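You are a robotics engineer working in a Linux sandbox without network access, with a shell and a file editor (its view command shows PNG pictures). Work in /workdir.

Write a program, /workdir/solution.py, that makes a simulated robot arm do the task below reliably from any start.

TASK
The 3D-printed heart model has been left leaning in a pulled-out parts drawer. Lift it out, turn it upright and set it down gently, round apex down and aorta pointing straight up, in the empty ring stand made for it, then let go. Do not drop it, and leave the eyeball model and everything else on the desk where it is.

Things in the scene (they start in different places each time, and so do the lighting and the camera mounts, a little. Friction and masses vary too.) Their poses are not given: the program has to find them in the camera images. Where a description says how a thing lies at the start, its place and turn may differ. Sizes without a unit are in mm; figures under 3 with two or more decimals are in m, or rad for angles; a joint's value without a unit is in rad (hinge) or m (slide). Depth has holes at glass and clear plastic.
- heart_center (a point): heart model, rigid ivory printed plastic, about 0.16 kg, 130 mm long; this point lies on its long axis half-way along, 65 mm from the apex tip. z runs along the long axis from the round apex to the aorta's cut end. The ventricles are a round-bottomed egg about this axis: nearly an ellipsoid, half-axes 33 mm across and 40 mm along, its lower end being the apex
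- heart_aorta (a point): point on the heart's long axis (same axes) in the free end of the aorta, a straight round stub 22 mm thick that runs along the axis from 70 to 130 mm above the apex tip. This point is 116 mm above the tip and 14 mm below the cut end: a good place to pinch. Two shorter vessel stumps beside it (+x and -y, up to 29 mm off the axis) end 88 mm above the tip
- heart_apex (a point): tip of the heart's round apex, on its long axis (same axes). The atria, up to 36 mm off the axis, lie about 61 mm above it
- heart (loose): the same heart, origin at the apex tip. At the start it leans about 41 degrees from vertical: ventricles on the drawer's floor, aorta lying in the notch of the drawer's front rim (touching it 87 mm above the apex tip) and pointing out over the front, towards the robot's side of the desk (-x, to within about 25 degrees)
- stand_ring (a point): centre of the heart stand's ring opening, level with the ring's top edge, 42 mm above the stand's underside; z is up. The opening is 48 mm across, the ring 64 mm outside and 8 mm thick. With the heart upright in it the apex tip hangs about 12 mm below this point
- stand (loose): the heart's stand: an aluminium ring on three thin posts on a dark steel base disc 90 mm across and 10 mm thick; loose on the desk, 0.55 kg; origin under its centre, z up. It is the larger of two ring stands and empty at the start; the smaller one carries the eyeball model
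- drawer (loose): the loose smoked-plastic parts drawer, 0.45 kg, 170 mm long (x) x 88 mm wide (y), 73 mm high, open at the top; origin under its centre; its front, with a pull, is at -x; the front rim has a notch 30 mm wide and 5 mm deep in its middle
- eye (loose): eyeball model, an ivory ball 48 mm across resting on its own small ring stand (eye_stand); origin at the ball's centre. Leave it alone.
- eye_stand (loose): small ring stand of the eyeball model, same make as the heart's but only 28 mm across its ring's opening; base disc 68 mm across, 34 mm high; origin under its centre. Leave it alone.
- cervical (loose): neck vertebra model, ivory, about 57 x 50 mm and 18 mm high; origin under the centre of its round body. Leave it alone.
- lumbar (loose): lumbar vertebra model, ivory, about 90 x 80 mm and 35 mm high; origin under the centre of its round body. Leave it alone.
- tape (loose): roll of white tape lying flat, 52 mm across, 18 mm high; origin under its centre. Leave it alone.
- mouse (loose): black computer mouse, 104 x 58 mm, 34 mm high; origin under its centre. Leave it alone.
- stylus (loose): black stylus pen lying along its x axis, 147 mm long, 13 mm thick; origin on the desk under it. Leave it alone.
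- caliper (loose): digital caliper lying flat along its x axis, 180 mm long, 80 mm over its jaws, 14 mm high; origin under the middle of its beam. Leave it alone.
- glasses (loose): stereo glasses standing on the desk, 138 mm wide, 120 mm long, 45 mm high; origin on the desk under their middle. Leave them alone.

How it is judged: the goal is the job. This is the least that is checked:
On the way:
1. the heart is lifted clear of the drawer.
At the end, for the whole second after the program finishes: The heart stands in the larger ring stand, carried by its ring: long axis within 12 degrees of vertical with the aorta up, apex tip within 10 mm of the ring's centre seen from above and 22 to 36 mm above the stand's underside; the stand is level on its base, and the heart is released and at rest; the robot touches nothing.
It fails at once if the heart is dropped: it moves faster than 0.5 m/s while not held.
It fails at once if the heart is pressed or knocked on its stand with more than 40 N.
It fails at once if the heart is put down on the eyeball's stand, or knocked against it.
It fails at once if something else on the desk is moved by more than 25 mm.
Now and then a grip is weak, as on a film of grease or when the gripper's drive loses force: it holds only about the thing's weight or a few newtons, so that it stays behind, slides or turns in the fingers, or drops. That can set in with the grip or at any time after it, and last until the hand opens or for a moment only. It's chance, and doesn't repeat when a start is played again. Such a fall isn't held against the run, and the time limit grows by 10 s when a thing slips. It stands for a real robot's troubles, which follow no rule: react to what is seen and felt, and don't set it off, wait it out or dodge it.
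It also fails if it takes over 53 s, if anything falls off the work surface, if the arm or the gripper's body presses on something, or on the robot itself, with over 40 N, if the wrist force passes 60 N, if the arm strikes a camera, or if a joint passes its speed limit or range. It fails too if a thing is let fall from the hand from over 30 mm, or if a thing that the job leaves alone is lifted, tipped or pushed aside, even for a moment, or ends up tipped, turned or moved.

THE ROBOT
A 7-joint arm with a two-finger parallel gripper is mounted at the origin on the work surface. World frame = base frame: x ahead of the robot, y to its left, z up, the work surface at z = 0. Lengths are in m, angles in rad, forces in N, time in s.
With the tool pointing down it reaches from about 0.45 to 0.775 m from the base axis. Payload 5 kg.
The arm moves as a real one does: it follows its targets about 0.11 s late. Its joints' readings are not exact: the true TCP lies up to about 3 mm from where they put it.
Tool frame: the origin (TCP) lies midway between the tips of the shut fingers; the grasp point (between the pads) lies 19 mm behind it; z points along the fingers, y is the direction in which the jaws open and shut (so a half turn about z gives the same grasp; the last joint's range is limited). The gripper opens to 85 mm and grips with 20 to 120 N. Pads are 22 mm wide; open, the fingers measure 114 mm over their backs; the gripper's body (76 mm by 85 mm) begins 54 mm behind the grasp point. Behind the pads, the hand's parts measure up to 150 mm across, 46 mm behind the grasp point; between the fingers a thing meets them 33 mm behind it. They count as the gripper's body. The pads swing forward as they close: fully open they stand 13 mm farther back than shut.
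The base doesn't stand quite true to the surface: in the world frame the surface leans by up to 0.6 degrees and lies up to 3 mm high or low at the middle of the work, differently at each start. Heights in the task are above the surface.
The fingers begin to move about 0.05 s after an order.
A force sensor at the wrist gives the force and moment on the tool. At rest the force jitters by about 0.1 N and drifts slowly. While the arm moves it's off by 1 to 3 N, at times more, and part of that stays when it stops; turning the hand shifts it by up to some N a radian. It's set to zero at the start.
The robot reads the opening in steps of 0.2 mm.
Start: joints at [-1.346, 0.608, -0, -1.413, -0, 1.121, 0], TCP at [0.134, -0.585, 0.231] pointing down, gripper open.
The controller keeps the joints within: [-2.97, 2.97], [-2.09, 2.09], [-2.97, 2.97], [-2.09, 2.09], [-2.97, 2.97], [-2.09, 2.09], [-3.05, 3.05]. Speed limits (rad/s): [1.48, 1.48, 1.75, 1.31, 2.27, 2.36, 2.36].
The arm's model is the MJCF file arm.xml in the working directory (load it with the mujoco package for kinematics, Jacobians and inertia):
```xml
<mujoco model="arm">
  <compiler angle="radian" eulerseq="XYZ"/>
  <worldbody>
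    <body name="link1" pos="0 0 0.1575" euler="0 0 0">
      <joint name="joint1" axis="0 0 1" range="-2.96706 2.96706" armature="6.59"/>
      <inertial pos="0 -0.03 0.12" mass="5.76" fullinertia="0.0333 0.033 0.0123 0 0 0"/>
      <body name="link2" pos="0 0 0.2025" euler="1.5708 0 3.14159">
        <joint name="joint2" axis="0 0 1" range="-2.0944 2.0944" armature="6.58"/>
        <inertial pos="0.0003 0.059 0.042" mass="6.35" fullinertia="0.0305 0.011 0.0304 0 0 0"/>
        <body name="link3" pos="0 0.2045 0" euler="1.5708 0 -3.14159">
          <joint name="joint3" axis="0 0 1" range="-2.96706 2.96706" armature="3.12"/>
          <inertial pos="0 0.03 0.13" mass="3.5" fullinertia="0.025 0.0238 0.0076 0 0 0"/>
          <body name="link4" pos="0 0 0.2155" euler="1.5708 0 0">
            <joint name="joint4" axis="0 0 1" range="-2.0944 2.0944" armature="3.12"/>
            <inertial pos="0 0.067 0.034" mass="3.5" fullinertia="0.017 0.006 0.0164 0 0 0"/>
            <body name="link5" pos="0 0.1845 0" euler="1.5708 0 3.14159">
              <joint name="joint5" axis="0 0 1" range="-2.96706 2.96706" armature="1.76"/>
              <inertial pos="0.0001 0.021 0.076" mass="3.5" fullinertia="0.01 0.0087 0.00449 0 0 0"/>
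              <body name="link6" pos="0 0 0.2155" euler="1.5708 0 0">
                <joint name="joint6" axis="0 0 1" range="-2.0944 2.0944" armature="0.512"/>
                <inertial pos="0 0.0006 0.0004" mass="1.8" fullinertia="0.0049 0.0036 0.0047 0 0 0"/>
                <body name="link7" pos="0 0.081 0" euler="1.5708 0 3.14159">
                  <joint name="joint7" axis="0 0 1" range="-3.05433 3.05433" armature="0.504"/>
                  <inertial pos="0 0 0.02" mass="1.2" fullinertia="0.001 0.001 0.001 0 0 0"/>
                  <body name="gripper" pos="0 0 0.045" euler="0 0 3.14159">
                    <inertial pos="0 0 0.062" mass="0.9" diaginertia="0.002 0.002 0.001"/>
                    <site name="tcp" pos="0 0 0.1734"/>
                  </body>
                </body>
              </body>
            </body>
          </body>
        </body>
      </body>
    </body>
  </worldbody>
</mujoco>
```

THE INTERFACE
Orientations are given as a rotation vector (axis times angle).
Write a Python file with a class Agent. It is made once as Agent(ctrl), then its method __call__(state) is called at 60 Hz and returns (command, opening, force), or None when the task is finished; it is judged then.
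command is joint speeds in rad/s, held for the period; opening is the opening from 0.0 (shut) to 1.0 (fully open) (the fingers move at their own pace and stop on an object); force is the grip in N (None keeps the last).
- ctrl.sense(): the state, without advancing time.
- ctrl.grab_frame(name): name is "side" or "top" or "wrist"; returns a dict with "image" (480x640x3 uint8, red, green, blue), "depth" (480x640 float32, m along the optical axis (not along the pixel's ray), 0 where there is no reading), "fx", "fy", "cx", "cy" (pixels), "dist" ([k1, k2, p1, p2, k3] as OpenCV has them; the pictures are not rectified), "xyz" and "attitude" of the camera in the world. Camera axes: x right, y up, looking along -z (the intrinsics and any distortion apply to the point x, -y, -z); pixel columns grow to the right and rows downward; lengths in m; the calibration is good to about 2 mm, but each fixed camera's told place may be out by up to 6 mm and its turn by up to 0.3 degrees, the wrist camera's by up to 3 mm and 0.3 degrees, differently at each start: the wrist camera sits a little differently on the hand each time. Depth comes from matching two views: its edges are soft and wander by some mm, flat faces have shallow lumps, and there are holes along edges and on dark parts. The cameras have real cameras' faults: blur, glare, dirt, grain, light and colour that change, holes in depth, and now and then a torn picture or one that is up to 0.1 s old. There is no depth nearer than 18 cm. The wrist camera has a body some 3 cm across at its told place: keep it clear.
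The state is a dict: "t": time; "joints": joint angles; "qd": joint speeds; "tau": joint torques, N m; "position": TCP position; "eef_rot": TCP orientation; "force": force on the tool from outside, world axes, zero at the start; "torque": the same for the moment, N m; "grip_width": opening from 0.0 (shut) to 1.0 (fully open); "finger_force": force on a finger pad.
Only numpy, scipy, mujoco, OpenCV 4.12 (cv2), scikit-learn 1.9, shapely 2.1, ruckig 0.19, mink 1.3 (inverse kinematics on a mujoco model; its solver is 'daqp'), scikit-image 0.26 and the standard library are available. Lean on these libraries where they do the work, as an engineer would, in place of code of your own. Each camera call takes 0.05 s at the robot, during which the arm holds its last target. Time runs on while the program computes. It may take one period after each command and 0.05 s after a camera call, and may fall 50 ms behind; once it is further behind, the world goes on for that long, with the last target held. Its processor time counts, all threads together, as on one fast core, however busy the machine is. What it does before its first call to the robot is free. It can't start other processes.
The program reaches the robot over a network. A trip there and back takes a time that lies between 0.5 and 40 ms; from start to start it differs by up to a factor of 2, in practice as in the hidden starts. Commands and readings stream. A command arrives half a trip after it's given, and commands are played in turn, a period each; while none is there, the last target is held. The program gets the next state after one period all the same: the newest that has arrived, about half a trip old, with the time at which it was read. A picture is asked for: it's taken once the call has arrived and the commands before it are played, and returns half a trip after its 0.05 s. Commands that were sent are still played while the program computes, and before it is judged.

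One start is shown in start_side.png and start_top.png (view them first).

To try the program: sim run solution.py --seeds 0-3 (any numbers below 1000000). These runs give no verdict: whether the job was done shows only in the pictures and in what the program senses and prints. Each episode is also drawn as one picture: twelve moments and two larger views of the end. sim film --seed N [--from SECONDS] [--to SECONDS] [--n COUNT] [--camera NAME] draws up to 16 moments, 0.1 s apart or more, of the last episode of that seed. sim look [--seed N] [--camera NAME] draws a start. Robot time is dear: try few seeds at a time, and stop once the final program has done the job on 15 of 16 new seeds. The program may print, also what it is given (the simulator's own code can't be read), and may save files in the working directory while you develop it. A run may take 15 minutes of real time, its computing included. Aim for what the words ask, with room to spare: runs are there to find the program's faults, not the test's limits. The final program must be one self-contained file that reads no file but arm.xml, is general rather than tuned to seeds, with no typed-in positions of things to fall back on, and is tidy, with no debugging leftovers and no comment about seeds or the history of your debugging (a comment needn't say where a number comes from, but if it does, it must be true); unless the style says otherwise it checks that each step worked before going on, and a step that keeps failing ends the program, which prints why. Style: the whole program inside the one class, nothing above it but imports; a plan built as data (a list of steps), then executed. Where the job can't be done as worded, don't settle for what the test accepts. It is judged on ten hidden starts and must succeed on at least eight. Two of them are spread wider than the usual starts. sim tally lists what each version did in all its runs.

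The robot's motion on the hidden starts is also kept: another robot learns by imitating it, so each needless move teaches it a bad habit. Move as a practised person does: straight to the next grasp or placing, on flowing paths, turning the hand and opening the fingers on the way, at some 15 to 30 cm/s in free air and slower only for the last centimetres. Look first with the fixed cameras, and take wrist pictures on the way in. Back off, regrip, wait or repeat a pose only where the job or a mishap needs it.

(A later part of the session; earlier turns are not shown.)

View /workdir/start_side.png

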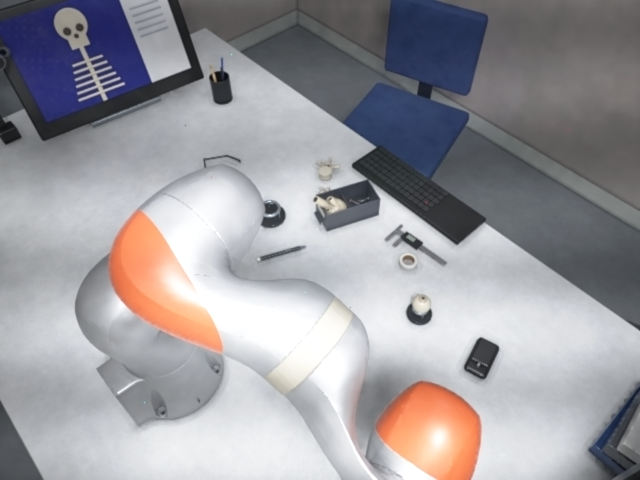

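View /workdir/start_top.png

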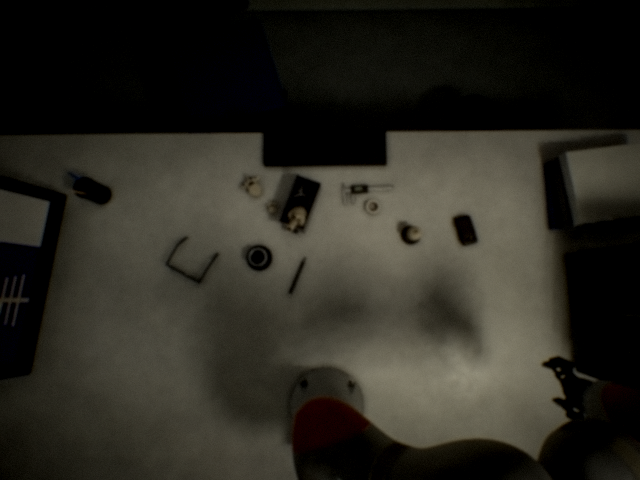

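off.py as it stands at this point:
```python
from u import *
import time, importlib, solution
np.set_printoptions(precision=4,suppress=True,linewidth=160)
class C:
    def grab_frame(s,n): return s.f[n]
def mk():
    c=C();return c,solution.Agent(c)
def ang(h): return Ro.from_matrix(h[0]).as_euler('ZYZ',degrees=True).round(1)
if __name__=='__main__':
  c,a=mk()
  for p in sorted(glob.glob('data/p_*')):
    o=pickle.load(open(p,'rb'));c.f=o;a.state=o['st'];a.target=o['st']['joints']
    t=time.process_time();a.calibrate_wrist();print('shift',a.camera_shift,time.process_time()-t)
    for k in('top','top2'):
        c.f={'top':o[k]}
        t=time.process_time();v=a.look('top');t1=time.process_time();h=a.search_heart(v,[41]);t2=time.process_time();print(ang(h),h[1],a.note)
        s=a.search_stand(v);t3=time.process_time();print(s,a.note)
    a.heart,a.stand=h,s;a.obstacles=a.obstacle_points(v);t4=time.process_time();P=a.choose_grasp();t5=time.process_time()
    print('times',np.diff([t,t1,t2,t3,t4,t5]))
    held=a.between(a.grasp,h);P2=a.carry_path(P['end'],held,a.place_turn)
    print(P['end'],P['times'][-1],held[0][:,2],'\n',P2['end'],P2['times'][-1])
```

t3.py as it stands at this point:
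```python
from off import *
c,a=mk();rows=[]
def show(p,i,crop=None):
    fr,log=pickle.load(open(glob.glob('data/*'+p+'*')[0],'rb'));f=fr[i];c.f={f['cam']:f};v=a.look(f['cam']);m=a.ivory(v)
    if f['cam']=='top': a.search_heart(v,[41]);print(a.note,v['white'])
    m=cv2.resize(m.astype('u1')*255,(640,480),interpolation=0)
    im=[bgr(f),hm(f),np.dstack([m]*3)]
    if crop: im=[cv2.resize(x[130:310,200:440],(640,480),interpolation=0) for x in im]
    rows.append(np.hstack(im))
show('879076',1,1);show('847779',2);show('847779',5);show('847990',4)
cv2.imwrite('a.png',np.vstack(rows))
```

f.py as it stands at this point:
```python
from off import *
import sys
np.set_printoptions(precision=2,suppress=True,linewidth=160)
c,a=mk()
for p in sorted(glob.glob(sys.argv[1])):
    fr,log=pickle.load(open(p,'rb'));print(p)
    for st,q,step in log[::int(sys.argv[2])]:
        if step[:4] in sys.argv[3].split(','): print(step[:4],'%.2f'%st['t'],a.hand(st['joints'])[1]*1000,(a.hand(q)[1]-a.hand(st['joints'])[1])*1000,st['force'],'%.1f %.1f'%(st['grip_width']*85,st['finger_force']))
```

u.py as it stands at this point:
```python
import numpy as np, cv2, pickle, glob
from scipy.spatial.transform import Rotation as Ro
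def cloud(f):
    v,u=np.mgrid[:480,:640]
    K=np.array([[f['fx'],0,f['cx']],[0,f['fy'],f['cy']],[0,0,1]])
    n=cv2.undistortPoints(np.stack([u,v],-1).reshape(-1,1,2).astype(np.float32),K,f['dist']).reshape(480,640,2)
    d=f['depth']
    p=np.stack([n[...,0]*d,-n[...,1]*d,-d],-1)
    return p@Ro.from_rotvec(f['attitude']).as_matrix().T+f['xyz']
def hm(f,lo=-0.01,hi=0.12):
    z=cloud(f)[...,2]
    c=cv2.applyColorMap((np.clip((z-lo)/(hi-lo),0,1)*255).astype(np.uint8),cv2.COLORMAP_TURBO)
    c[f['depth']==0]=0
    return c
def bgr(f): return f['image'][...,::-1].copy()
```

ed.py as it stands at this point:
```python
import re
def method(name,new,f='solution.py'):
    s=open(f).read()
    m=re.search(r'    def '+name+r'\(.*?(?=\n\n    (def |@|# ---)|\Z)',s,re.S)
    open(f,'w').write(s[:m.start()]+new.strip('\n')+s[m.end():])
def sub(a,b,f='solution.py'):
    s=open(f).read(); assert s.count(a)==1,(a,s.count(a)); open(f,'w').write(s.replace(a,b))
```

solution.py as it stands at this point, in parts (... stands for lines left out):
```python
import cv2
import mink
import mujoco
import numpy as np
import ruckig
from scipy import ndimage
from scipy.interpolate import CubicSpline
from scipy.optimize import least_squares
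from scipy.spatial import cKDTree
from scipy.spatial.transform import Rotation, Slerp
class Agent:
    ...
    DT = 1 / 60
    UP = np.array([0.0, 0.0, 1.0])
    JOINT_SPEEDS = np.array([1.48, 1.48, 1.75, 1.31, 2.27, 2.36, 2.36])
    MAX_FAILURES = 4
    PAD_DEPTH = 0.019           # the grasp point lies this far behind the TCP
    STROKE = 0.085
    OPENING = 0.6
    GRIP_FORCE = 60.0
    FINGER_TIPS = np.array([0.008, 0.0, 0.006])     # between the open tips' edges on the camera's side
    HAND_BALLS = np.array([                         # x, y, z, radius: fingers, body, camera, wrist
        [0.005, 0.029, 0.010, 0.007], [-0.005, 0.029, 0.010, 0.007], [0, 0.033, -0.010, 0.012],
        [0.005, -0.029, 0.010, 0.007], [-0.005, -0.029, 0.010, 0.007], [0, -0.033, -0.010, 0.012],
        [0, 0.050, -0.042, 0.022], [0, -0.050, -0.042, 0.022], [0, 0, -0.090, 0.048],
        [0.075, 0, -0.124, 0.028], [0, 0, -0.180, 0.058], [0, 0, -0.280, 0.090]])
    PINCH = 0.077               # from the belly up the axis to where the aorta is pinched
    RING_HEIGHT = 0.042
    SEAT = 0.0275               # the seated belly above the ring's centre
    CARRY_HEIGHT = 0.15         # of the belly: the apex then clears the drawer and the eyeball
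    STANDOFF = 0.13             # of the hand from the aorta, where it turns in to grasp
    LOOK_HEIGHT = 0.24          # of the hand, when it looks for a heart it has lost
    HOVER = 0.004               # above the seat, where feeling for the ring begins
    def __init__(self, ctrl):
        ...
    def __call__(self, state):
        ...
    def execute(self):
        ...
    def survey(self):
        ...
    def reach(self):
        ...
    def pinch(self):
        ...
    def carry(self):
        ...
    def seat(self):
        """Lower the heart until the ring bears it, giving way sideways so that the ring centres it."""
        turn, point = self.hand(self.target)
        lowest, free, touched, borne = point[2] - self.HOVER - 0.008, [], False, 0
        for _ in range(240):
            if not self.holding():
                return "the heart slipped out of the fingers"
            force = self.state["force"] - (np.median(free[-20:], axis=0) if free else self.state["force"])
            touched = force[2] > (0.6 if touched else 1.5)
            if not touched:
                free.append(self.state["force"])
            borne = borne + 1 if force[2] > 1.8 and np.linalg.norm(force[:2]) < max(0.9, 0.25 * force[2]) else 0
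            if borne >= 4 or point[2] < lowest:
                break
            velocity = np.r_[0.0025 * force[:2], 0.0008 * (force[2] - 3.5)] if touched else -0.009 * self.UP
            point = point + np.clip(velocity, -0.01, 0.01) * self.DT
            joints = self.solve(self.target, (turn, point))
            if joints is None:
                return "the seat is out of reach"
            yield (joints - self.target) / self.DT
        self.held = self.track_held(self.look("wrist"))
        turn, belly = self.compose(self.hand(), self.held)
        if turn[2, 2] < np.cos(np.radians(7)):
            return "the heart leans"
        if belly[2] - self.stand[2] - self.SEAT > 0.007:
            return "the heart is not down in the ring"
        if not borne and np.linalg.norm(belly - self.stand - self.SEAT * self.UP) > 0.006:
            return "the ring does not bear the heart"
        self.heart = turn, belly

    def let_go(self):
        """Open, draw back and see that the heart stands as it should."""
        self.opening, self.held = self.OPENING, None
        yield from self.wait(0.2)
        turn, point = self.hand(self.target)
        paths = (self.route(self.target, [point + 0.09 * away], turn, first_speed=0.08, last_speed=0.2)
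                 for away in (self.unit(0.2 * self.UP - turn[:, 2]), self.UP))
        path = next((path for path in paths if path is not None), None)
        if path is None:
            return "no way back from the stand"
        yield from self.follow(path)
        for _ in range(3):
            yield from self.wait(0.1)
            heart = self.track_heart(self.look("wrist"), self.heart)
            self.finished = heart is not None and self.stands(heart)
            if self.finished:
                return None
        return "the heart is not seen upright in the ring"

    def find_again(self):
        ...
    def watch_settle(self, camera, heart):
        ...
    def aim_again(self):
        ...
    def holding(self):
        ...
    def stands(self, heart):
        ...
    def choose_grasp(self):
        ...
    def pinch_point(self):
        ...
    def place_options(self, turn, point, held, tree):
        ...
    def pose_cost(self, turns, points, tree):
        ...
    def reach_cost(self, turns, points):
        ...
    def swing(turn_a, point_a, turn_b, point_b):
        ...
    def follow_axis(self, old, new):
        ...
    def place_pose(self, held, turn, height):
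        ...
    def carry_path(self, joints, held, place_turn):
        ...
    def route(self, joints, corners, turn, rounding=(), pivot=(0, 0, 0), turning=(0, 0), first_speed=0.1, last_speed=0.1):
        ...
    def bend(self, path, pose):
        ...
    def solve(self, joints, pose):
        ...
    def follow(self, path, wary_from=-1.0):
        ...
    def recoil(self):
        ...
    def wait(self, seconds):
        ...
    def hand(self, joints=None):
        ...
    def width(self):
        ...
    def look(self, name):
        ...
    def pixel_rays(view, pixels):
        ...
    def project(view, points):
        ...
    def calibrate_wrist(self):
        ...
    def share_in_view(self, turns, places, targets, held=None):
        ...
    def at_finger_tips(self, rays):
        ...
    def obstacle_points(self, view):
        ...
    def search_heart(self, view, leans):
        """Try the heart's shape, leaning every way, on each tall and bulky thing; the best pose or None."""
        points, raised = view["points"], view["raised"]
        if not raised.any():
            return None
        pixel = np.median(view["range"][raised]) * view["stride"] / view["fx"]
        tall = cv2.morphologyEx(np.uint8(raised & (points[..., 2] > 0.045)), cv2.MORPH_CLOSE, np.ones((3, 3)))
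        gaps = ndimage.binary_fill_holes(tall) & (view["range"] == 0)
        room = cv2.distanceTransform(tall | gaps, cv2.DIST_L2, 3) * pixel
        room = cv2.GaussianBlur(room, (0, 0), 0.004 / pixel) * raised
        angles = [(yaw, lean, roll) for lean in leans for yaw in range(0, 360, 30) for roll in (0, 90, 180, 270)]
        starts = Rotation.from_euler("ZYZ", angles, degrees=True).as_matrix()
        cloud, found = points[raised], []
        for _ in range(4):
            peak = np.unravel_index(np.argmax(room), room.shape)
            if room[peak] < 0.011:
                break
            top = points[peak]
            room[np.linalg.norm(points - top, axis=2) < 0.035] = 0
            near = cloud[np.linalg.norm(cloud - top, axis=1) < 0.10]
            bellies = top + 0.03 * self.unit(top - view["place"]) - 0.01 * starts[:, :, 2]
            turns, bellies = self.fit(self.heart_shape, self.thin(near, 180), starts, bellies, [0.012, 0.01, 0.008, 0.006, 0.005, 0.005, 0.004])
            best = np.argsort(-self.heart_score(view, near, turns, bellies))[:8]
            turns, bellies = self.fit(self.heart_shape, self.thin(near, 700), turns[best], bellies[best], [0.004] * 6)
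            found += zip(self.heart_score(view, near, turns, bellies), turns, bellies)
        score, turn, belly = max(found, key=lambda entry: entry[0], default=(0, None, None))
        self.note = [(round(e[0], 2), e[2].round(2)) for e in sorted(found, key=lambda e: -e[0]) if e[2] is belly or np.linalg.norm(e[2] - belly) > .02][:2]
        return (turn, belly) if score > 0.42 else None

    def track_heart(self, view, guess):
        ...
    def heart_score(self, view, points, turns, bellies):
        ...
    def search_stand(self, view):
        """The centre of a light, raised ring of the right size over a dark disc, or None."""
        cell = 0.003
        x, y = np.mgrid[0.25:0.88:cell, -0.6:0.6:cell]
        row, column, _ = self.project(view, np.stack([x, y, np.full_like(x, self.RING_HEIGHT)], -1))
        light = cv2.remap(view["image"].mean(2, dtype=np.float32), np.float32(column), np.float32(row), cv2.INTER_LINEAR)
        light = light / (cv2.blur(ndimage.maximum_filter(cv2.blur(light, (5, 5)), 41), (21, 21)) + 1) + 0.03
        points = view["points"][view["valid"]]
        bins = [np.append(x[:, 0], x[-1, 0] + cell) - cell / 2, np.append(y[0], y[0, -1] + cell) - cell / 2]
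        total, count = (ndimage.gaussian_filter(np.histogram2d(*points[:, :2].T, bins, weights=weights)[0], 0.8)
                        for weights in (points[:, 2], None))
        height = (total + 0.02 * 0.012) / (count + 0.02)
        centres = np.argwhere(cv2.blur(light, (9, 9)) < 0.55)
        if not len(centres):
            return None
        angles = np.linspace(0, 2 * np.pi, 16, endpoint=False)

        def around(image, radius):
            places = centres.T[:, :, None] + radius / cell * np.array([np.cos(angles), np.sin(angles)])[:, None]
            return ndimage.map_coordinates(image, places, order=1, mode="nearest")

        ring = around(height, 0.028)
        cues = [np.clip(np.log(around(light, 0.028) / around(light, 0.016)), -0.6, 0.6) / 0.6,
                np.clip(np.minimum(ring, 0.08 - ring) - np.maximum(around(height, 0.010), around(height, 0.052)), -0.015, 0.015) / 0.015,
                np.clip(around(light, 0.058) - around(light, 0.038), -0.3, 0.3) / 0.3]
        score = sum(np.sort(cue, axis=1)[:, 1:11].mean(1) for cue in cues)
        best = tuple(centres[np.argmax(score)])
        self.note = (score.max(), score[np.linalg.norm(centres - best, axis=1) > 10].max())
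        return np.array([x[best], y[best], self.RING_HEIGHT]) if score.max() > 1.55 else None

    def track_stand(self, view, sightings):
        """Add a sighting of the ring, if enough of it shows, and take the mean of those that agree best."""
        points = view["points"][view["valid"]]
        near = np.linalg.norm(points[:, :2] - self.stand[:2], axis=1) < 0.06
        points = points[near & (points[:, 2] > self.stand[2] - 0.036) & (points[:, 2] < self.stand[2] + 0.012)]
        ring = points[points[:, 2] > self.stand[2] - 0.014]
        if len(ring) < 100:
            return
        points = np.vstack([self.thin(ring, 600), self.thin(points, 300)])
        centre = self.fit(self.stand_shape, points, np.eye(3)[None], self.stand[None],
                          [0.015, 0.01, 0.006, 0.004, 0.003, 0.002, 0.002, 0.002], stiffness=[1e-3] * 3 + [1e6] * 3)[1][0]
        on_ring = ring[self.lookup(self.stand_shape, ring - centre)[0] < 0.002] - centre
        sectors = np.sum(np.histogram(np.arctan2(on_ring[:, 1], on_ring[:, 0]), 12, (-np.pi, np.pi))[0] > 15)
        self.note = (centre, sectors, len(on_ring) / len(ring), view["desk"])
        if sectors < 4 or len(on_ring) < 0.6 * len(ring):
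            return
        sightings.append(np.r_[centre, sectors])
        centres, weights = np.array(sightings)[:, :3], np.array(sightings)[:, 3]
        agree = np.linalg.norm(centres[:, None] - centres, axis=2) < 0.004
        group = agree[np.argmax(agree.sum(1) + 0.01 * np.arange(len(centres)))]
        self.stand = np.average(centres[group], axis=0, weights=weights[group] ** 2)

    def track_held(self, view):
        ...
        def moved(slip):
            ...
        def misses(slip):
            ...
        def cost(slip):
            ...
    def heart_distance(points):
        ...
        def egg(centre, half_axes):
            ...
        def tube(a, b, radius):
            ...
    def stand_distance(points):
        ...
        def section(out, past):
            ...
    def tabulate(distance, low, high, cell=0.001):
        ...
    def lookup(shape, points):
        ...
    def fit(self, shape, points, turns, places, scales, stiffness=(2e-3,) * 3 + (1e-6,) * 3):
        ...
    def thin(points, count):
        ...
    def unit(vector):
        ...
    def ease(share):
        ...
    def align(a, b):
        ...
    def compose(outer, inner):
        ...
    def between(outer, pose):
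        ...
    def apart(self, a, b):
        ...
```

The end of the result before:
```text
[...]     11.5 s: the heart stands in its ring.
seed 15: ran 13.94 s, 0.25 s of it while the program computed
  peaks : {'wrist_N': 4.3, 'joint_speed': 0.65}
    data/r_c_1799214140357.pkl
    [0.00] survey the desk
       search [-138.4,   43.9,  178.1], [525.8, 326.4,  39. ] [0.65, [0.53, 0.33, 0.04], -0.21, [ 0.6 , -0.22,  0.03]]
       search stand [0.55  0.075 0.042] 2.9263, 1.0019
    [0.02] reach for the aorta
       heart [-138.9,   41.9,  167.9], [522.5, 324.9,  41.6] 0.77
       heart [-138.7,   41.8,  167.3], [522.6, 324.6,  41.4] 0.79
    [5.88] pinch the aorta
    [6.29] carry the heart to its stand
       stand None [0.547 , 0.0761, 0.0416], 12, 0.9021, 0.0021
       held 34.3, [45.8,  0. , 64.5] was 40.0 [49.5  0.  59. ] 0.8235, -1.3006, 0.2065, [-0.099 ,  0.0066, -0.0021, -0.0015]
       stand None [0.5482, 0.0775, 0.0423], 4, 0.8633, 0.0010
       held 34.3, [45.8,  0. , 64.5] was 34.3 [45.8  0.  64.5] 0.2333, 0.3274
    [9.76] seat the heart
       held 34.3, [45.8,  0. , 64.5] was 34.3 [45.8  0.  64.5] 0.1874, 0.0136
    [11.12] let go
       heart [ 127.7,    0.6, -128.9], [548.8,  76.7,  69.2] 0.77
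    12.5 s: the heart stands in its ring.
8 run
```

```bash
cd /workdir; cat > t3.py <<'E'
from off import *
import sys
c,a=mk();rows=[]
for arg in sys.argv[1:]:
    p,i=arg.split(':')
    fr,log=pickle.load(open(glob.glob('data/*'+p+'*')[0],'rb'));f=fr[int(i)]
    g=bgr(f);g=np.clip(g*(170/np.percentile(g,80)),0,255).astype('u1')
    rows.append(np.vstack([g,hm(f)]))
cv2.imwrite('a.png',np.vstack([np.hstack((rows[i:i+3]+[rows[0]*0]*2)[:3]) for i in range(0,len(rows),3)]))
E
python t3.py 100232:1 100232:2 139584:8; python f.py 'data/*140357*' 3 'pinc,carr' | head -36;  python f.py 'data/*140357*' 5 'seat'
```

View /workdir/a.png

```text
data/r_c_1799214140357.pkl
pinc 5.89 [483.98 290.74  99.13] [ 0.07  0.   -0.32] [-0.44 -0.36 -0.04] 50.9 0.0
pinc 5.94 [484.01 290.74  98.92] [ 0.04  0.01 -0.11] [-0.51 -0.49 -0.03] 50.9 0.0
pinc 5.99 [484.03 290.74  98.85] [ 0.02  0.01 -0.04] [-0.37 -0.28  0.1 ] 50.5 0.0
pinc 6.04 [484.04 290.75  98.82] [ 0.01  0.   -0.01] [-0.42 -0.26  0.  ] 43.9 0.0
pinc 6.09 [484.04 290.75  98.81] [ 0.01 -0.   -0.  ] [-0.5  -0.31  0.04] 36.5 0.0
pinc 6.14 [484.05 290.75  98.81] [ 0.01 -0.    0.  ] [-0.43 -0.29  0.07] 29.2 0.0
pinc 6.19 [484.05 290.75  98.81] [0. 0. 0.] [-0.92 -0.61  0.71] 21.6 4.1
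pinc 6.24 [484.04 290.73  98.83] [ 0.01  0.02 -0.02] [-1.18 -0.81  2.  ] 20.3 58.5
carr 6.29 [484.04 290.74  98.83] [ 0.01  0.01 -0.02] [-1.13 -0.84  1.87] 20.3 58.5
carr 6.34 [484.04 290.74  98.84] [0.01 0.01 0.08] [-1.14 -0.8   1.69] 20.3 58.5
carr 6.39 [484.04 290.73  98.85] [0.01 0.02 0.52] [-0.98 -0.83  1.28] 20.3 58.5
carr 6.44 [484.03 290.71  98.96] [0.02 0.05 1.51] [-0.61 -0.53  0.2 ] 20.3 58.5
carr 6.49 [484.03 290.69  99.34] [0.01 0.07 3.07] [-0.29 -0.36 -1.86] 20.3 58.6
carr 6.54 [483.96 290.68 100.23] [0.08 0.09 5.13] [-0.49 -0.16 -2.12] 20.3 58.6
carr 6.59 [483.93 290.68 101.9 ] [0.12 0.08 7.52] [-0.47 -0.22 -2.13] 20.3 58.6
carr 6.64 [483.91 290.67 104.49] [0.14 0.08 9.91] [-0.42 -0.46 -2.78] 20.3 58.6
carr 6.69 [483.91 290.66 108.09] [ 0.15  0.08 11.96] [-0.43 -0.43 -2.2 ] 20.3 58.6
carr 6.74 [483.93 290.67 112.63] [ 0.12  0.07 13.56] [-0.15  0.07 -1.82] 20.3 58.5
carr 6.79 [483.99 290.7  117.93] [ 0.06  0.05 14.88] [ 1.35  2.06 -3.82] 20.1 58.8
carr 6.84 [483.99 290.69 123.79] [ 0.05  0.09 16.11] [-0.42  0.16 -2.27] 20.1 58.6
carr 6.89 [484.   290.69 130.18] [ 0.06  0.05 17.33] [-0.59  0.1  -1.8 ] 20.1 58.6
carr 6.94 [484.01 290.7  137.07] [ 0.08 -0.02 18.56] [-0.69  0.03 -2.03] 20.1 58.6
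carr 6.99 [484.02 290.68 144.47] [ 0.02  0.1  19.61] [-1.09  0.09 -1.79] 20.1 58.6
carr 7.04 [484.05 290.66 152.35] [-0.05  0.22 20.28] [-0.85 -0.34 -1.49] 20.1 58.6
carr 7.09 [484.05 290.72 160.6 ] [ 0.44 -1.09 20.41] [-0.32  0.34 -1.74] 20.1 58.6
carr 7.14 [484.1  290.63 169.01] [ 1.68 -4.32 19.77] [-0.71  0.77 -1.78] 20.1 58.6
carr 7.19 [484.51 289.57 177.33] [ 3.05 -7.97 17.81] [-0.54  0.75 -1.68] 20.1 58.6
carr 7.24 [485.54 286.98 185.13] [  4.19 -11.12  14.79] [-0.84  0.73 -0.36] 20.1 58.6
carr 7.29 [487.11 282.97 191.84] [  5.4  -14.35  12.15] [-1.65  0.22  0.65] 20.1 58.6
carr 7.34 [489.11 277.7  197.31] [  6.76 -17.76  10.46] [-1.12  0.98 -0.44] 20.1 58.6
carr 7.39 [491.64 271.   201.89] [  7.95 -20.51   8.89] [-1.07  0.38 -1.13] 20.1 58.7
carr 7.44 [494.74 262.99 205.84] [  8.86 -22.47   7.32] [-1.14  0.67 -0.53] 20.1 58.7
carr 7.49 [498.28 254.02 209.07] [  9.51 -23.73   6.06] [-1.08  0.41 -0.69] 20.1 58.7
carr 7.54 [502.19 244.4  211.77] [  9.79 -24.2    5.  ] [-1.82  0.18  0.14] 20.1 58.7
carr 7.59 [506.3  234.43 213.98] [  9.73 -23.95   4.35] [-1.06 -0.58 -1.31] 20.1 58.7
data/r_c_1799214140357.pkl
seat 9.81 [545.69  75.93 152.3 ] [ 0.02  0.03 -0.64] [-0.26 -0.23 -1.22] 20.1 58.7
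seat 9.89 [545.73  75.95 151.87] [-0.02  0.01 -0.95] [ 0.12  0.04 -0.35] 20.1 58.7
seat 9.97 [545.78  75.98 151.24] [ 0.08  0.04 -0.68] [1.15 0.5  1.56] 20.1 58.7
seat 10.06 [545.91  76.03 150.79] [ 0.34  0.11 -0.25] [1.82 0.54 2.44] 20.1 58.7
seat 10.14 [546.21  76.12 150.65] [ 0.36  0.1  -0.13] [0.99 0.23 2.05] 20.1 58.8
seat 10.22 [546.52  76.21 150.57] [ 0.3   0.07 -0.13] [0.76 0.26 1.16] 20.1 58.8
seat 10.31 [546.77  76.27 150.48] [ 0.23  0.07 -0.16] [0.46 0.23 0.48] 20.1 58.8
seat 10.39 [546.97  76.33 150.37] [ 0.16  0.06 -0.2 ] [0.29 0.23 0.27] 20.1 58.9
seat 10.47 [547.13  76.38 150.22] [ 0.15  0.04 -0.22] [0.39 0.14 0.25] 20.1 58.9
seat 10.56 [547.27  76.43 150.07] [ 0.14  0.04 -0.21] [0.42 0.11 0.32] 20.1 58.9
seat 10.64 [547.41  76.47 149.92] [ 0.15  0.04 -0.21] [0.5  0.18 0.26] 20.1 58.9
seat 10.72 [547.55  76.51 149.77] [ 0.17  0.04 -0.22] [0.56 0.15 0.31] 20.1 58.9
seat 10.81 [547.71  76.55 149.62] [ 0.18  0.04 -0.22] [0.57 0.26 0.33] 20.1 58.9
seat 10.89 [547.87  76.6  149.48] [ 0.17  0.05 -0.21] [0.5  0.22 0.45] 20.1 58.9
seat 10.97 [548.03  76.65 149.34] [ 0.15  0.06 -0.21] [0.24 0.29 0.59] 20.1 58.9
seat 11.06 [548.17  76.71 149.21] [ 0.13  0.08 -0.2 ] [0.24 0.25 0.84] 20.1 58.9
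```

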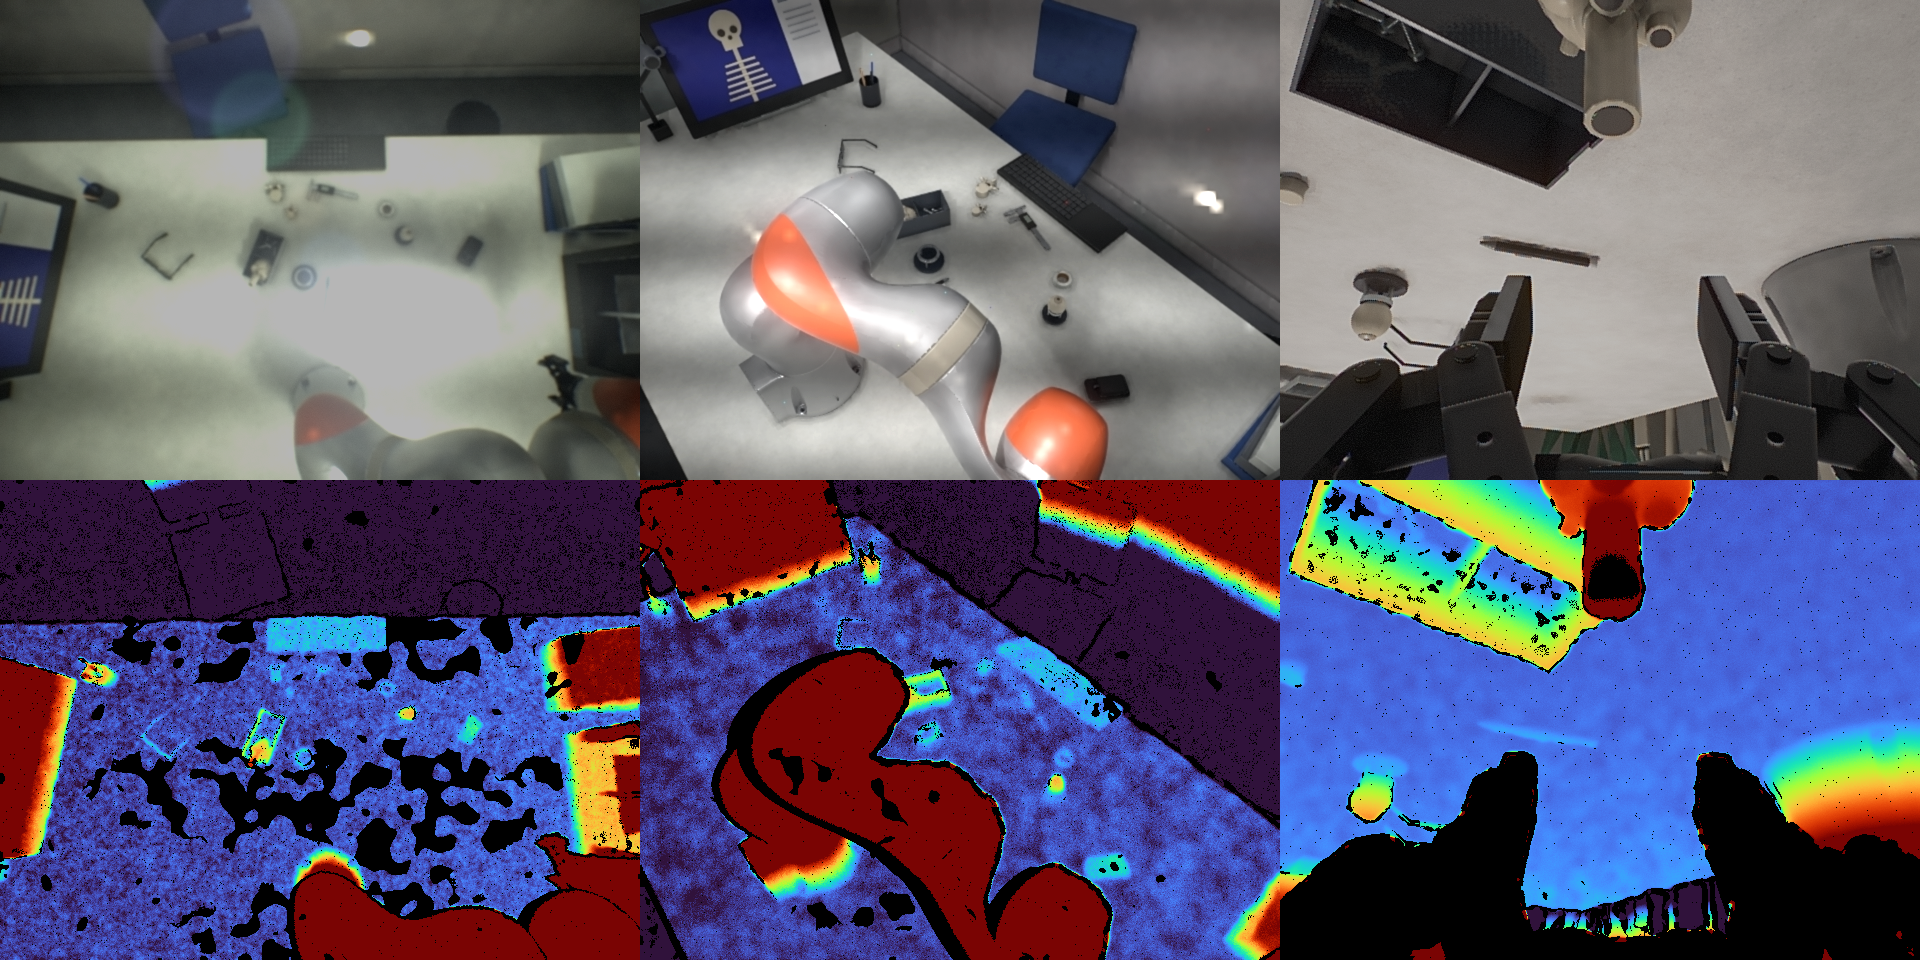

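```bash
cd /workdir; python f.py 'data/*140357*' 1 'carr' | sed -n 24,38p; python f.py 'data/*847779*' 1 'carr' | sed -n 8,34p; cat > mv.py <<'E'
from u import *
import sys
rows=[]
for p in sorted(glob.glob(sys.argv[1])):
    fr,log=pickle.load(open(p,'rb'))
    if fr[-1]['step']!='end' or fr[-1]['stand'] is None: continue
    a=[f for f in fr if f['cam']=='top'];a,b=a[0],a[-1]
    def n(f):
        g=f['image'].mean(2).astype('f4');return np.clip(g/(cv2.GaussianBlur(cv2.dilate(cv2.blur(g,(5,5)),np.ones((25,25))),(0,0),8)+1)*230,0,255)[150:310,170:480]
    rows.append(cv2.resize(np.dstack([n(a),n(a),n(b)]).astype('u1'),None,fx=3,fy=3,interpolation=cv2.INTER_CUBIC))
rows+= [rows[0]*0]*(len(rows)%2)
cv2.imwrite('a.png',np.vstack([np.hstack(rows[i:i+2]) for i in range(0,len(rows),2)]))
E
python mv.py 'data/r_c*'; sim film --seed 15 --from 6.4 --to 7.1 --n 8 --camera wrist
```

View /workdir/a.png

```text
carr 6.66 [483.91 290.67 105.58] [ 0.15  0.08 10.65] [-0.37 -0.4  -2.36] 20.3 58.6
carr 6.67 [483.9  290.67 106.78] [ 0.15  0.07 11.33] [-0.33 -0.16 -2.48] 20.3 58.6
carr 6.69 [483.91 290.66 108.09] [ 0.15  0.08 11.96] [-0.43 -0.43 -2.2 ] 20.3 58.6
carr 6.71 [483.91 290.66 109.51] [ 0.14  0.07 12.53] [-0.23 -0.5  -1.95] 20.3 58.6
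carr 6.72 [483.92 290.66 111.02] [ 0.14  0.07 13.07] [-0.57 -0.36 -2.1 ] 20.3 58.6
carr 6.74 [483.93 290.67 112.63] [ 0.12  0.07 13.56] [-0.15  0.07 -1.82] 20.3 58.5
carr 6.76 [483.95 290.68 114.32] [ 0.1   0.06 14.02] [-0.8   0.04 -1.94] 20.3 58.0
carr 6.78 [483.97 290.69 116.09] [ 0.08  0.06 14.46] [-0.96  0.19 -1.84] 20.3 57.3
carr 6.79 [483.99 290.7  117.93] [ 0.06  0.05 14.88] [ 1.35  2.06 -3.82] 20.1 58.8
carr 6.81 [484.   290.71 119.82] [ 0.04  0.05 15.29] [-1.2  -0.48 -2.5 ] 20.1 58.6
carr 6.83 [483.99 290.7  121.77] [ 0.05  0.07 15.71] [-0.48  0.23 -2.17] 20.1 58.6
carr 6.84 [483.99 290.69 123.79] [ 0.05  0.09 16.11] [-0.42  0.16 -2.27] 20.1 58.6
carr 6.86 [483.99 290.69 125.86] [ 0.05  0.08 16.51] [-0.78 -0.29 -2.13] 20.1 58.6
carr 6.88 [483.99 290.69 128.  ] [ 0.05  0.07 16.92] [-0.55 -0.07 -1.85] 20.1 58.6
carr 6.89 [484.   290.69 130.18] [ 0.06  0.05 17.33] [-0.59  0.1  -1.8 ] 20.1 58.6
carr 6.60 [375.07 330.36  96.97] [-0.01 -0.08  0.51] [-0.67  0.35  0.18] 20.4 58.5
carr 6.62 [375.07 330.35  96.99] [-0.01 -0.06  0.77] [-0.46  0.31 -0.19] 20.4 58.5
carr 6.63 [375.07 330.32  97.02] [-0.01 -0.04  1.11] [-0.24  0.3  -0.48] 20.4 58.4
carr 6.65 [375.07 330.32  97.07] [-0.02 -0.03  1.51] [ 0.05  0.25 -0.89] 20.4 58.4
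carr 6.67 [375.06 330.32  97.16] [-0.01 -0.03  1.97] [ 0.13  0.18 -1.18] 20.4 58.3
carr 6.68 [375.05 330.32  97.29] [ 0.   -0.03  2.48] [ 0.03  0.22 -1.46] 20.4 58.4
carr 6.70 [375.04 330.31  97.47] [ 0.01 -0.02  3.05] [-0.01  0.28 -1.27] 20.4 58.3
carr 6.72 [375.03 330.31  97.7 ] [ 0.02 -0.02  3.68] [-0.16 -0.02 -1.45] 20.4 58.3
carr 6.73 [375.02 330.3   98.01] [ 0.03 -0.01  4.35] [-0.24 -0.09 -1.48] 20.4 58.3
carr 6.75 [375.01 330.29  98.39] [ 0.04 -0.    5.07] [-0.07 -0.41 -1.73] 20.4 58.1
carr 6.77 [375.01 330.29  98.86] [0.04 0.   5.83] [-0.54 -0.22 -1.96] 20.4 58.0
carr 6.78 [375.   330.28  99.41] [0.05 0.01 6.63] [-0.41  0.07 -2.13] 20.4 52.7
carr 6.80 [374.99 330.28 100.07] [0.06 0.01 7.44] [-0.37  0.03 -1.99] 20.6 48.0
carr 6.82 [374.99 330.28 100.82] [0.06 0.   8.25] [-0.24  0.12 -2.06] 20.6 45.5
carr 6.83 [374.98 330.28 101.69] [0.07 0.01 9.04] [-0.08 -0.26 -2.32] 20.7 44.4
carr 6.85 [374.98 330.27 102.66] [0.07 0.01 9.82] [ 1.12  0.3  -3.19] 20.4 60.0
carr 6.87 [374.99 330.25 103.75] [ 0.07  0.03 10.55] [ 0.36  0.21 -3.05] 20.3 58.6
carr 6.88 [375.   330.24 104.94] [ 0.06  0.04 11.23] [ 0.65  0.16 -2.91] 20.3 58.6
carr 6.90 [375.   330.23 106.25] [ 0.06  0.05 11.86] [ 0.4  -0.16 -2.92] 20.3 58.6
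carr 6.92 [375.01 330.23 107.66] [ 0.05  0.05 12.44] [ 0.28 -0.31 -2.52] 20.3 58.6
carr 6.93 [375.02 330.22 109.17] [ 0.05  0.05 12.97] [ 0.24 -0.23 -2.72] 20.3 58.6
carr 6.95 [375.02 330.22 110.77] [ 0.04  0.05 13.48] [ 0.44 -0.05 -2.78] 20.3 58.6
carr 6.97 [375.03 330.22 112.45] [ 0.03  0.06 13.95] [ 0.23 -0.33 -2.56] 20.3 58.6
carr 6.98 [375.04 330.22 114.2 ] [ 0.02  0.06 14.4 ] [ 0.09 -0.38 -2.24] 20.3 58.6
carr 7.00 [375.04 330.23 116.03] [ 0.    0.06 14.84] [ 0.54 -0.32 -1.99] 20.3 58.6
carr 7.02 [375.05 330.23 117.92] [-0.01  0.07 15.26] [ 0.6  -0.51 -2.12] 20.3 58.6
carr 7.03 [375.06 330.23 119.88] [-0.02  0.07 15.68] [ 0.65 -0.51 -2.16] 20.3 58.6
picture: /workdir/pics/part_0_15.png
```

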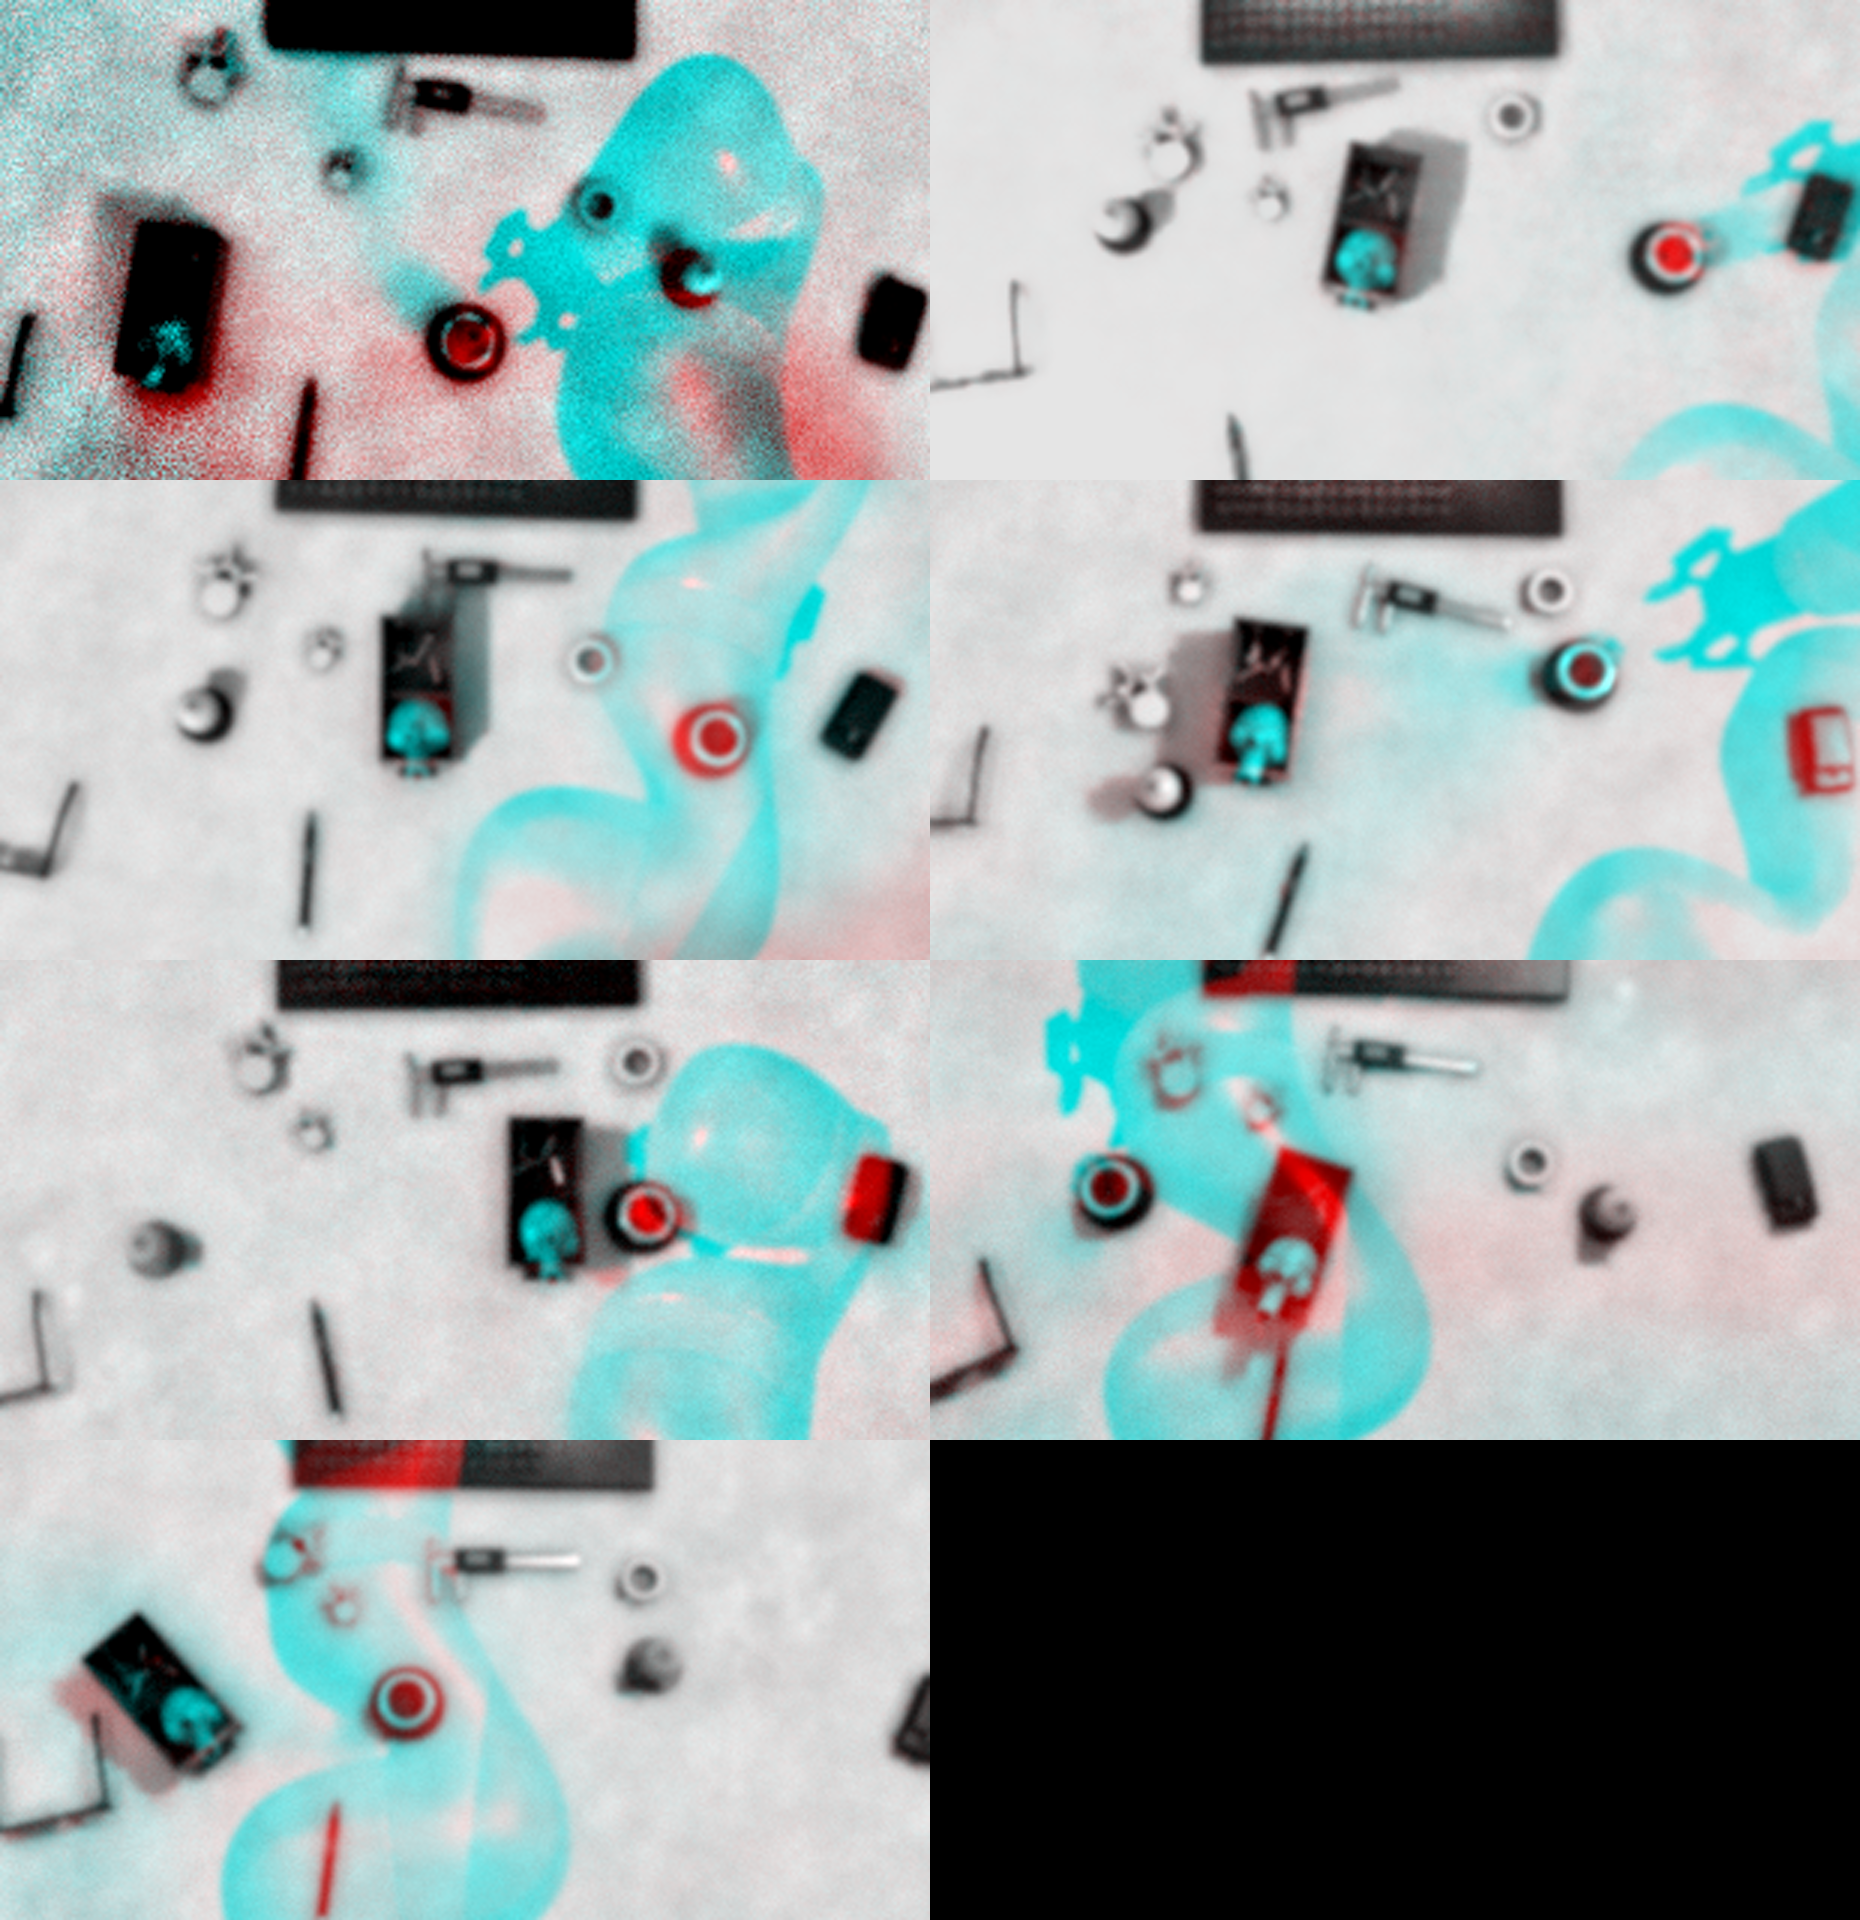

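```bash
cd /workdir; cat > e6.py <<'E'
from ed import *
sub('''        light = light / (cv2.blur(ndimage.maximum_filter(cv2.blur(light, (5, 5)), 41), (21, 21)) + 1) + 0.03
''','''        smooth = cv2.blur(light, (5, 5))
        black, white = (cv2.blur(extreme(smooth, 35), (11, 11)) for extreme in (ndimage.minimum_filter, ndimage.maximum_filter))
        light = np.maximum(light - black, 0) / np.maximum(white - black, 0.15 * white + 1) + 0.08
''')
sub("cv2.blur(light, (9, 9)) < 0.55)","(cv2.blur(light, (9, 9)) < 0.6) & (white > 1.12 * black))")
sub("self.note = (score.max(), score[np.linalg.norm(centres - best, axis=1) > 10].max())","far = np.argmax(score - 9 * (np.linalg.norm(centres - best, axis=1) < 10)); self.note = [np.round([np.sort(c[i])[1:11].mean() for c in cues] + [score[i], x[tuple(centres[i])], y[tuple(centres[i])]], 2) for i in (np.argmax(score), far)]")
sub("score > 0.42 else","score > 0.38 else")
sub('''        paths = (self.route(self.target, [point + 0.09 * away], turn, first_speed=0.08, last_speed=0.2)
                 for away in (self.unit(0.2 * self.UP - turn[:, 2]), self.UP))
''','''        facings = (self.align(turn[:, 2], turn[:, 2] - steeper * self.UP) @ turn for steeper in (0, 0.5, 1.5))
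        paths = (self.route(self.target, [point + 0.09 * self.unit(0.2 * self.UP - facing[:, 2])], facing,
                            turning=(0.03, 0), first_speed=0.08, last_speed=0.2) for facing in facings)
''')
sub('''        lowest, free, touched, borne = point[2] - self.HOVER - 0.008, [], False, 0
        for _ in range(240):''','''        seated = self.place_pose(self.held, turn, 0)[1][2]
        free, touched, borne = [], False, 0
        for _ in range(300):''')
sub('''            if borne >= 4 or point[2] < lowest:
                break
            velocity = np.r_[0.0025 * force[:2], 0.0008 * (force[2] - 3.5)] if touched else -0.009 * self.UP
''','''            ticks, press = (4, 3.5) if point[2] < seated + 0.002 else (25, 6.0)
            if borne >= ticks or point[2] < seated - 0.008:
                break
            velocity = -0.009 * self.UP
            if touched:
                aside = np.clip(0.004 * force[:2], -0.007, 0.007)
                velocity = np.r_[aside, 0.0008 * (force[2] - press) - 0.7 * np.linalg.norm(aside)]
''')
sub('''        points = view["points"][view["valid"]]
        near = np.linalg.norm(points[:, :2] - self.stand''','''        if not sightings:
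            self.stand = np.r_[self.stand[:2], view["desk"] + self.RING_HEIGHT]
        points = view["points"][view["valid"]]
        near = np.linalg.norm(points[:, :2] - self.stand''')
E
python e6.py; cat > t5.py <<'E'
from off import *
c,a=mk()
L=[]
for p in sorted(glob.glob('data/p_*')):
    o=pickle.load(open(p,'rb'));L+=[(p,'top',o['top']),(p,'side',o['side'])]
for p in sorted(glob.glob('data/r_*')):
    fr,log=pickle.load(open(p,'rb'));L+=[(p,f['cam'],f) for f in fr if f['step'][:4]=='surv' and f['cam']!='wrist'][:4]
for p,n,f in L:
    c.f={n:f};v=a.look(n);t=time.process_time();s=a.search_stand(v);print(p[-10:],n,a.note[0],a.note[1],round(time.process_time()-t,3))
E
OMP_NUM_THREADS=1 python t5.py
```

```text
929543.pkl top [1.   0.72 0.77 2.48 0.47 0.37] [0.89 0.2  0.14 1.23 0.65 0.04] 0.118
929543.pkl side [ 0.87 -0.    0.47  1.34  0.55 -0.37] [ 0.67 -0.    0.4   1.07  0.34  0.2 ] 0.15
929616.pkl top [1.   0.8  0.74 2.54 0.6  0.38] [0.74 0.16 0.29 1.19 0.72 0.16] 0.112
929616.pkl side [ 0.9  -0.    0.21  1.11  0.25 -0.45] [0.65 0.   0.39 1.04 0.37 0.44] 0.122
929643.pkl top [ 1.    0.99  1.    2.99  0.48 -0.09] [ 0.85 -0.29  0.56  1.13  0.54  0.24] 0.112
929643.pkl side [ 1.    0.22  0.02  1.24  0.48 -0.08] [ 0.83 -0.    0.21  1.05  0.27 -0.44] 0.108
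929670.pkl top [ 1.    0.94  0.7   2.64  0.51 -0.36] [ 0.89  0.16  0.03  1.08  0.59 -0.15] 0.087
929670.pkl side [ 0.93  0.66 -0.23  1.35  0.5  -0.35] [ 0.89 -0.25  0.52  1.16  0.61  0.3 ] 0.106
592460.pkl top [1.   0.82 0.73 2.56 0.6  0.38] [0.68 0.05 0.46 1.19 0.72 0.16] 0.107
592481.pkl top [ 1.    0.82  1.    2.82  0.48 -0.09] [ 0.82 -0.27  0.47  1.03  0.54  0.24] 0.114
847766.pkl top [1.   0.76 0.79 2.55 0.47 0.37] [0.86 0.15 0.2  1.21 0.65 0.04] 0.108
847779.pkl top [ 1.    0.78  0.97  2.76  0.57 -0.26] [ 0.22  0.12  0.49  0.83  0.57 -0.5 ] 0.098
847876.pkl top [ 1.    0.91  0.95  2.87  0.72 -0.02] [ 0.64  0.23  0.15  1.02  0.61 -0.32] 0.111
847990.pkl top [ 1.    0.91  0.99  2.89  0.56 -0.31] [0.58 0.1  0.51 1.2  0.56 0.28] 0.139
878852.pkl top [ 1.    0.9   0.89  2.79  0.56 -0.28] [0.52 0.33 0.3  1.14 0.68 0.08] 0.097
879076.pkl top [ 1.    0.67  1.    2.67  0.47 -0.03] [ 0.85 -0.16  0.52  1.21  0.55 -0.26] 0.145
879076.pkl top [ 1.    0.89  1.    2.89  0.47 -0.03] [ 0.92 -0.1   0.45  1.27  0.56 -0.26] 0.139
879076.pkl top [ 1.    0.97  1.    2.97  0.47 -0.03] [ 0.77 -0.16  0.52  1.14  0.55 -0.26] 0.136
879076.pkl top [ 0.96  0.96  1.    2.92  0.47 -0.03] [ 0.83 -0.08  0.56  1.3   0.56 -0.26] 0.135
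100087.pkl top [ 1.    0.67  1.    2.67  0.47 -0.03] [ 0.85 -0.16  0.52  1.21  0.55 -0.26] 0.143
100132.pkl top [ 1.    0.92  0.92  2.85  0.57 -0.34] [0.83 0.31 0.29 1.43 0.68 0.02] 0.065
100223.pkl top [ 1.    1.    1.    3.    0.55 -0.31] [0.97 0.27 0.12 1.36 0.66 0.06] 0.09
100232.pkl top [0.99 0.45 1.   2.44 0.42 0.08] [0.85 0.05 0.34 1.24 0.56 0.21] 0.094
100232.pkl side [ 0.82  0.48 -0.42  0.88  0.43  0.09] [ 0.48 -0.    0.37  0.85  0.32  0.41] 0.156
100232.pkl top [1.   0.89 1.   2.89 0.42 0.08] [0.89 0.05 0.34 1.28 0.56 0.21] 0.092
100232.pkl side [ 0.86 -0.09  0.42  1.19  0.5  -0.1 ] [ 0.78 -0.15  0.34  0.97  0.59  0.41] 0.153
119056.pkl top [ 1.    0.74  0.71  2.44  0.65 -0.23] [ 0.87  0.11  0.16  1.13  0.63 -0.19] 0.098
139584.pkl top [ 1.    0.92  0.99  2.91  0.56 -0.21] [ 0.95  0.09  0.16  1.21  0.66 -0.08] 0.122
139692.pkl top [1.   0.86 0.9  2.76 0.57 0.32] [ 0.51 -0.19  0.89  1.22  0.41  0.31] 0.134
140357.pkl top [1.   0.96 0.98 2.94 0.55 0.08] [ 0.48 -0.01  0.46  0.93  0.61  0.4 ] 0.101
```

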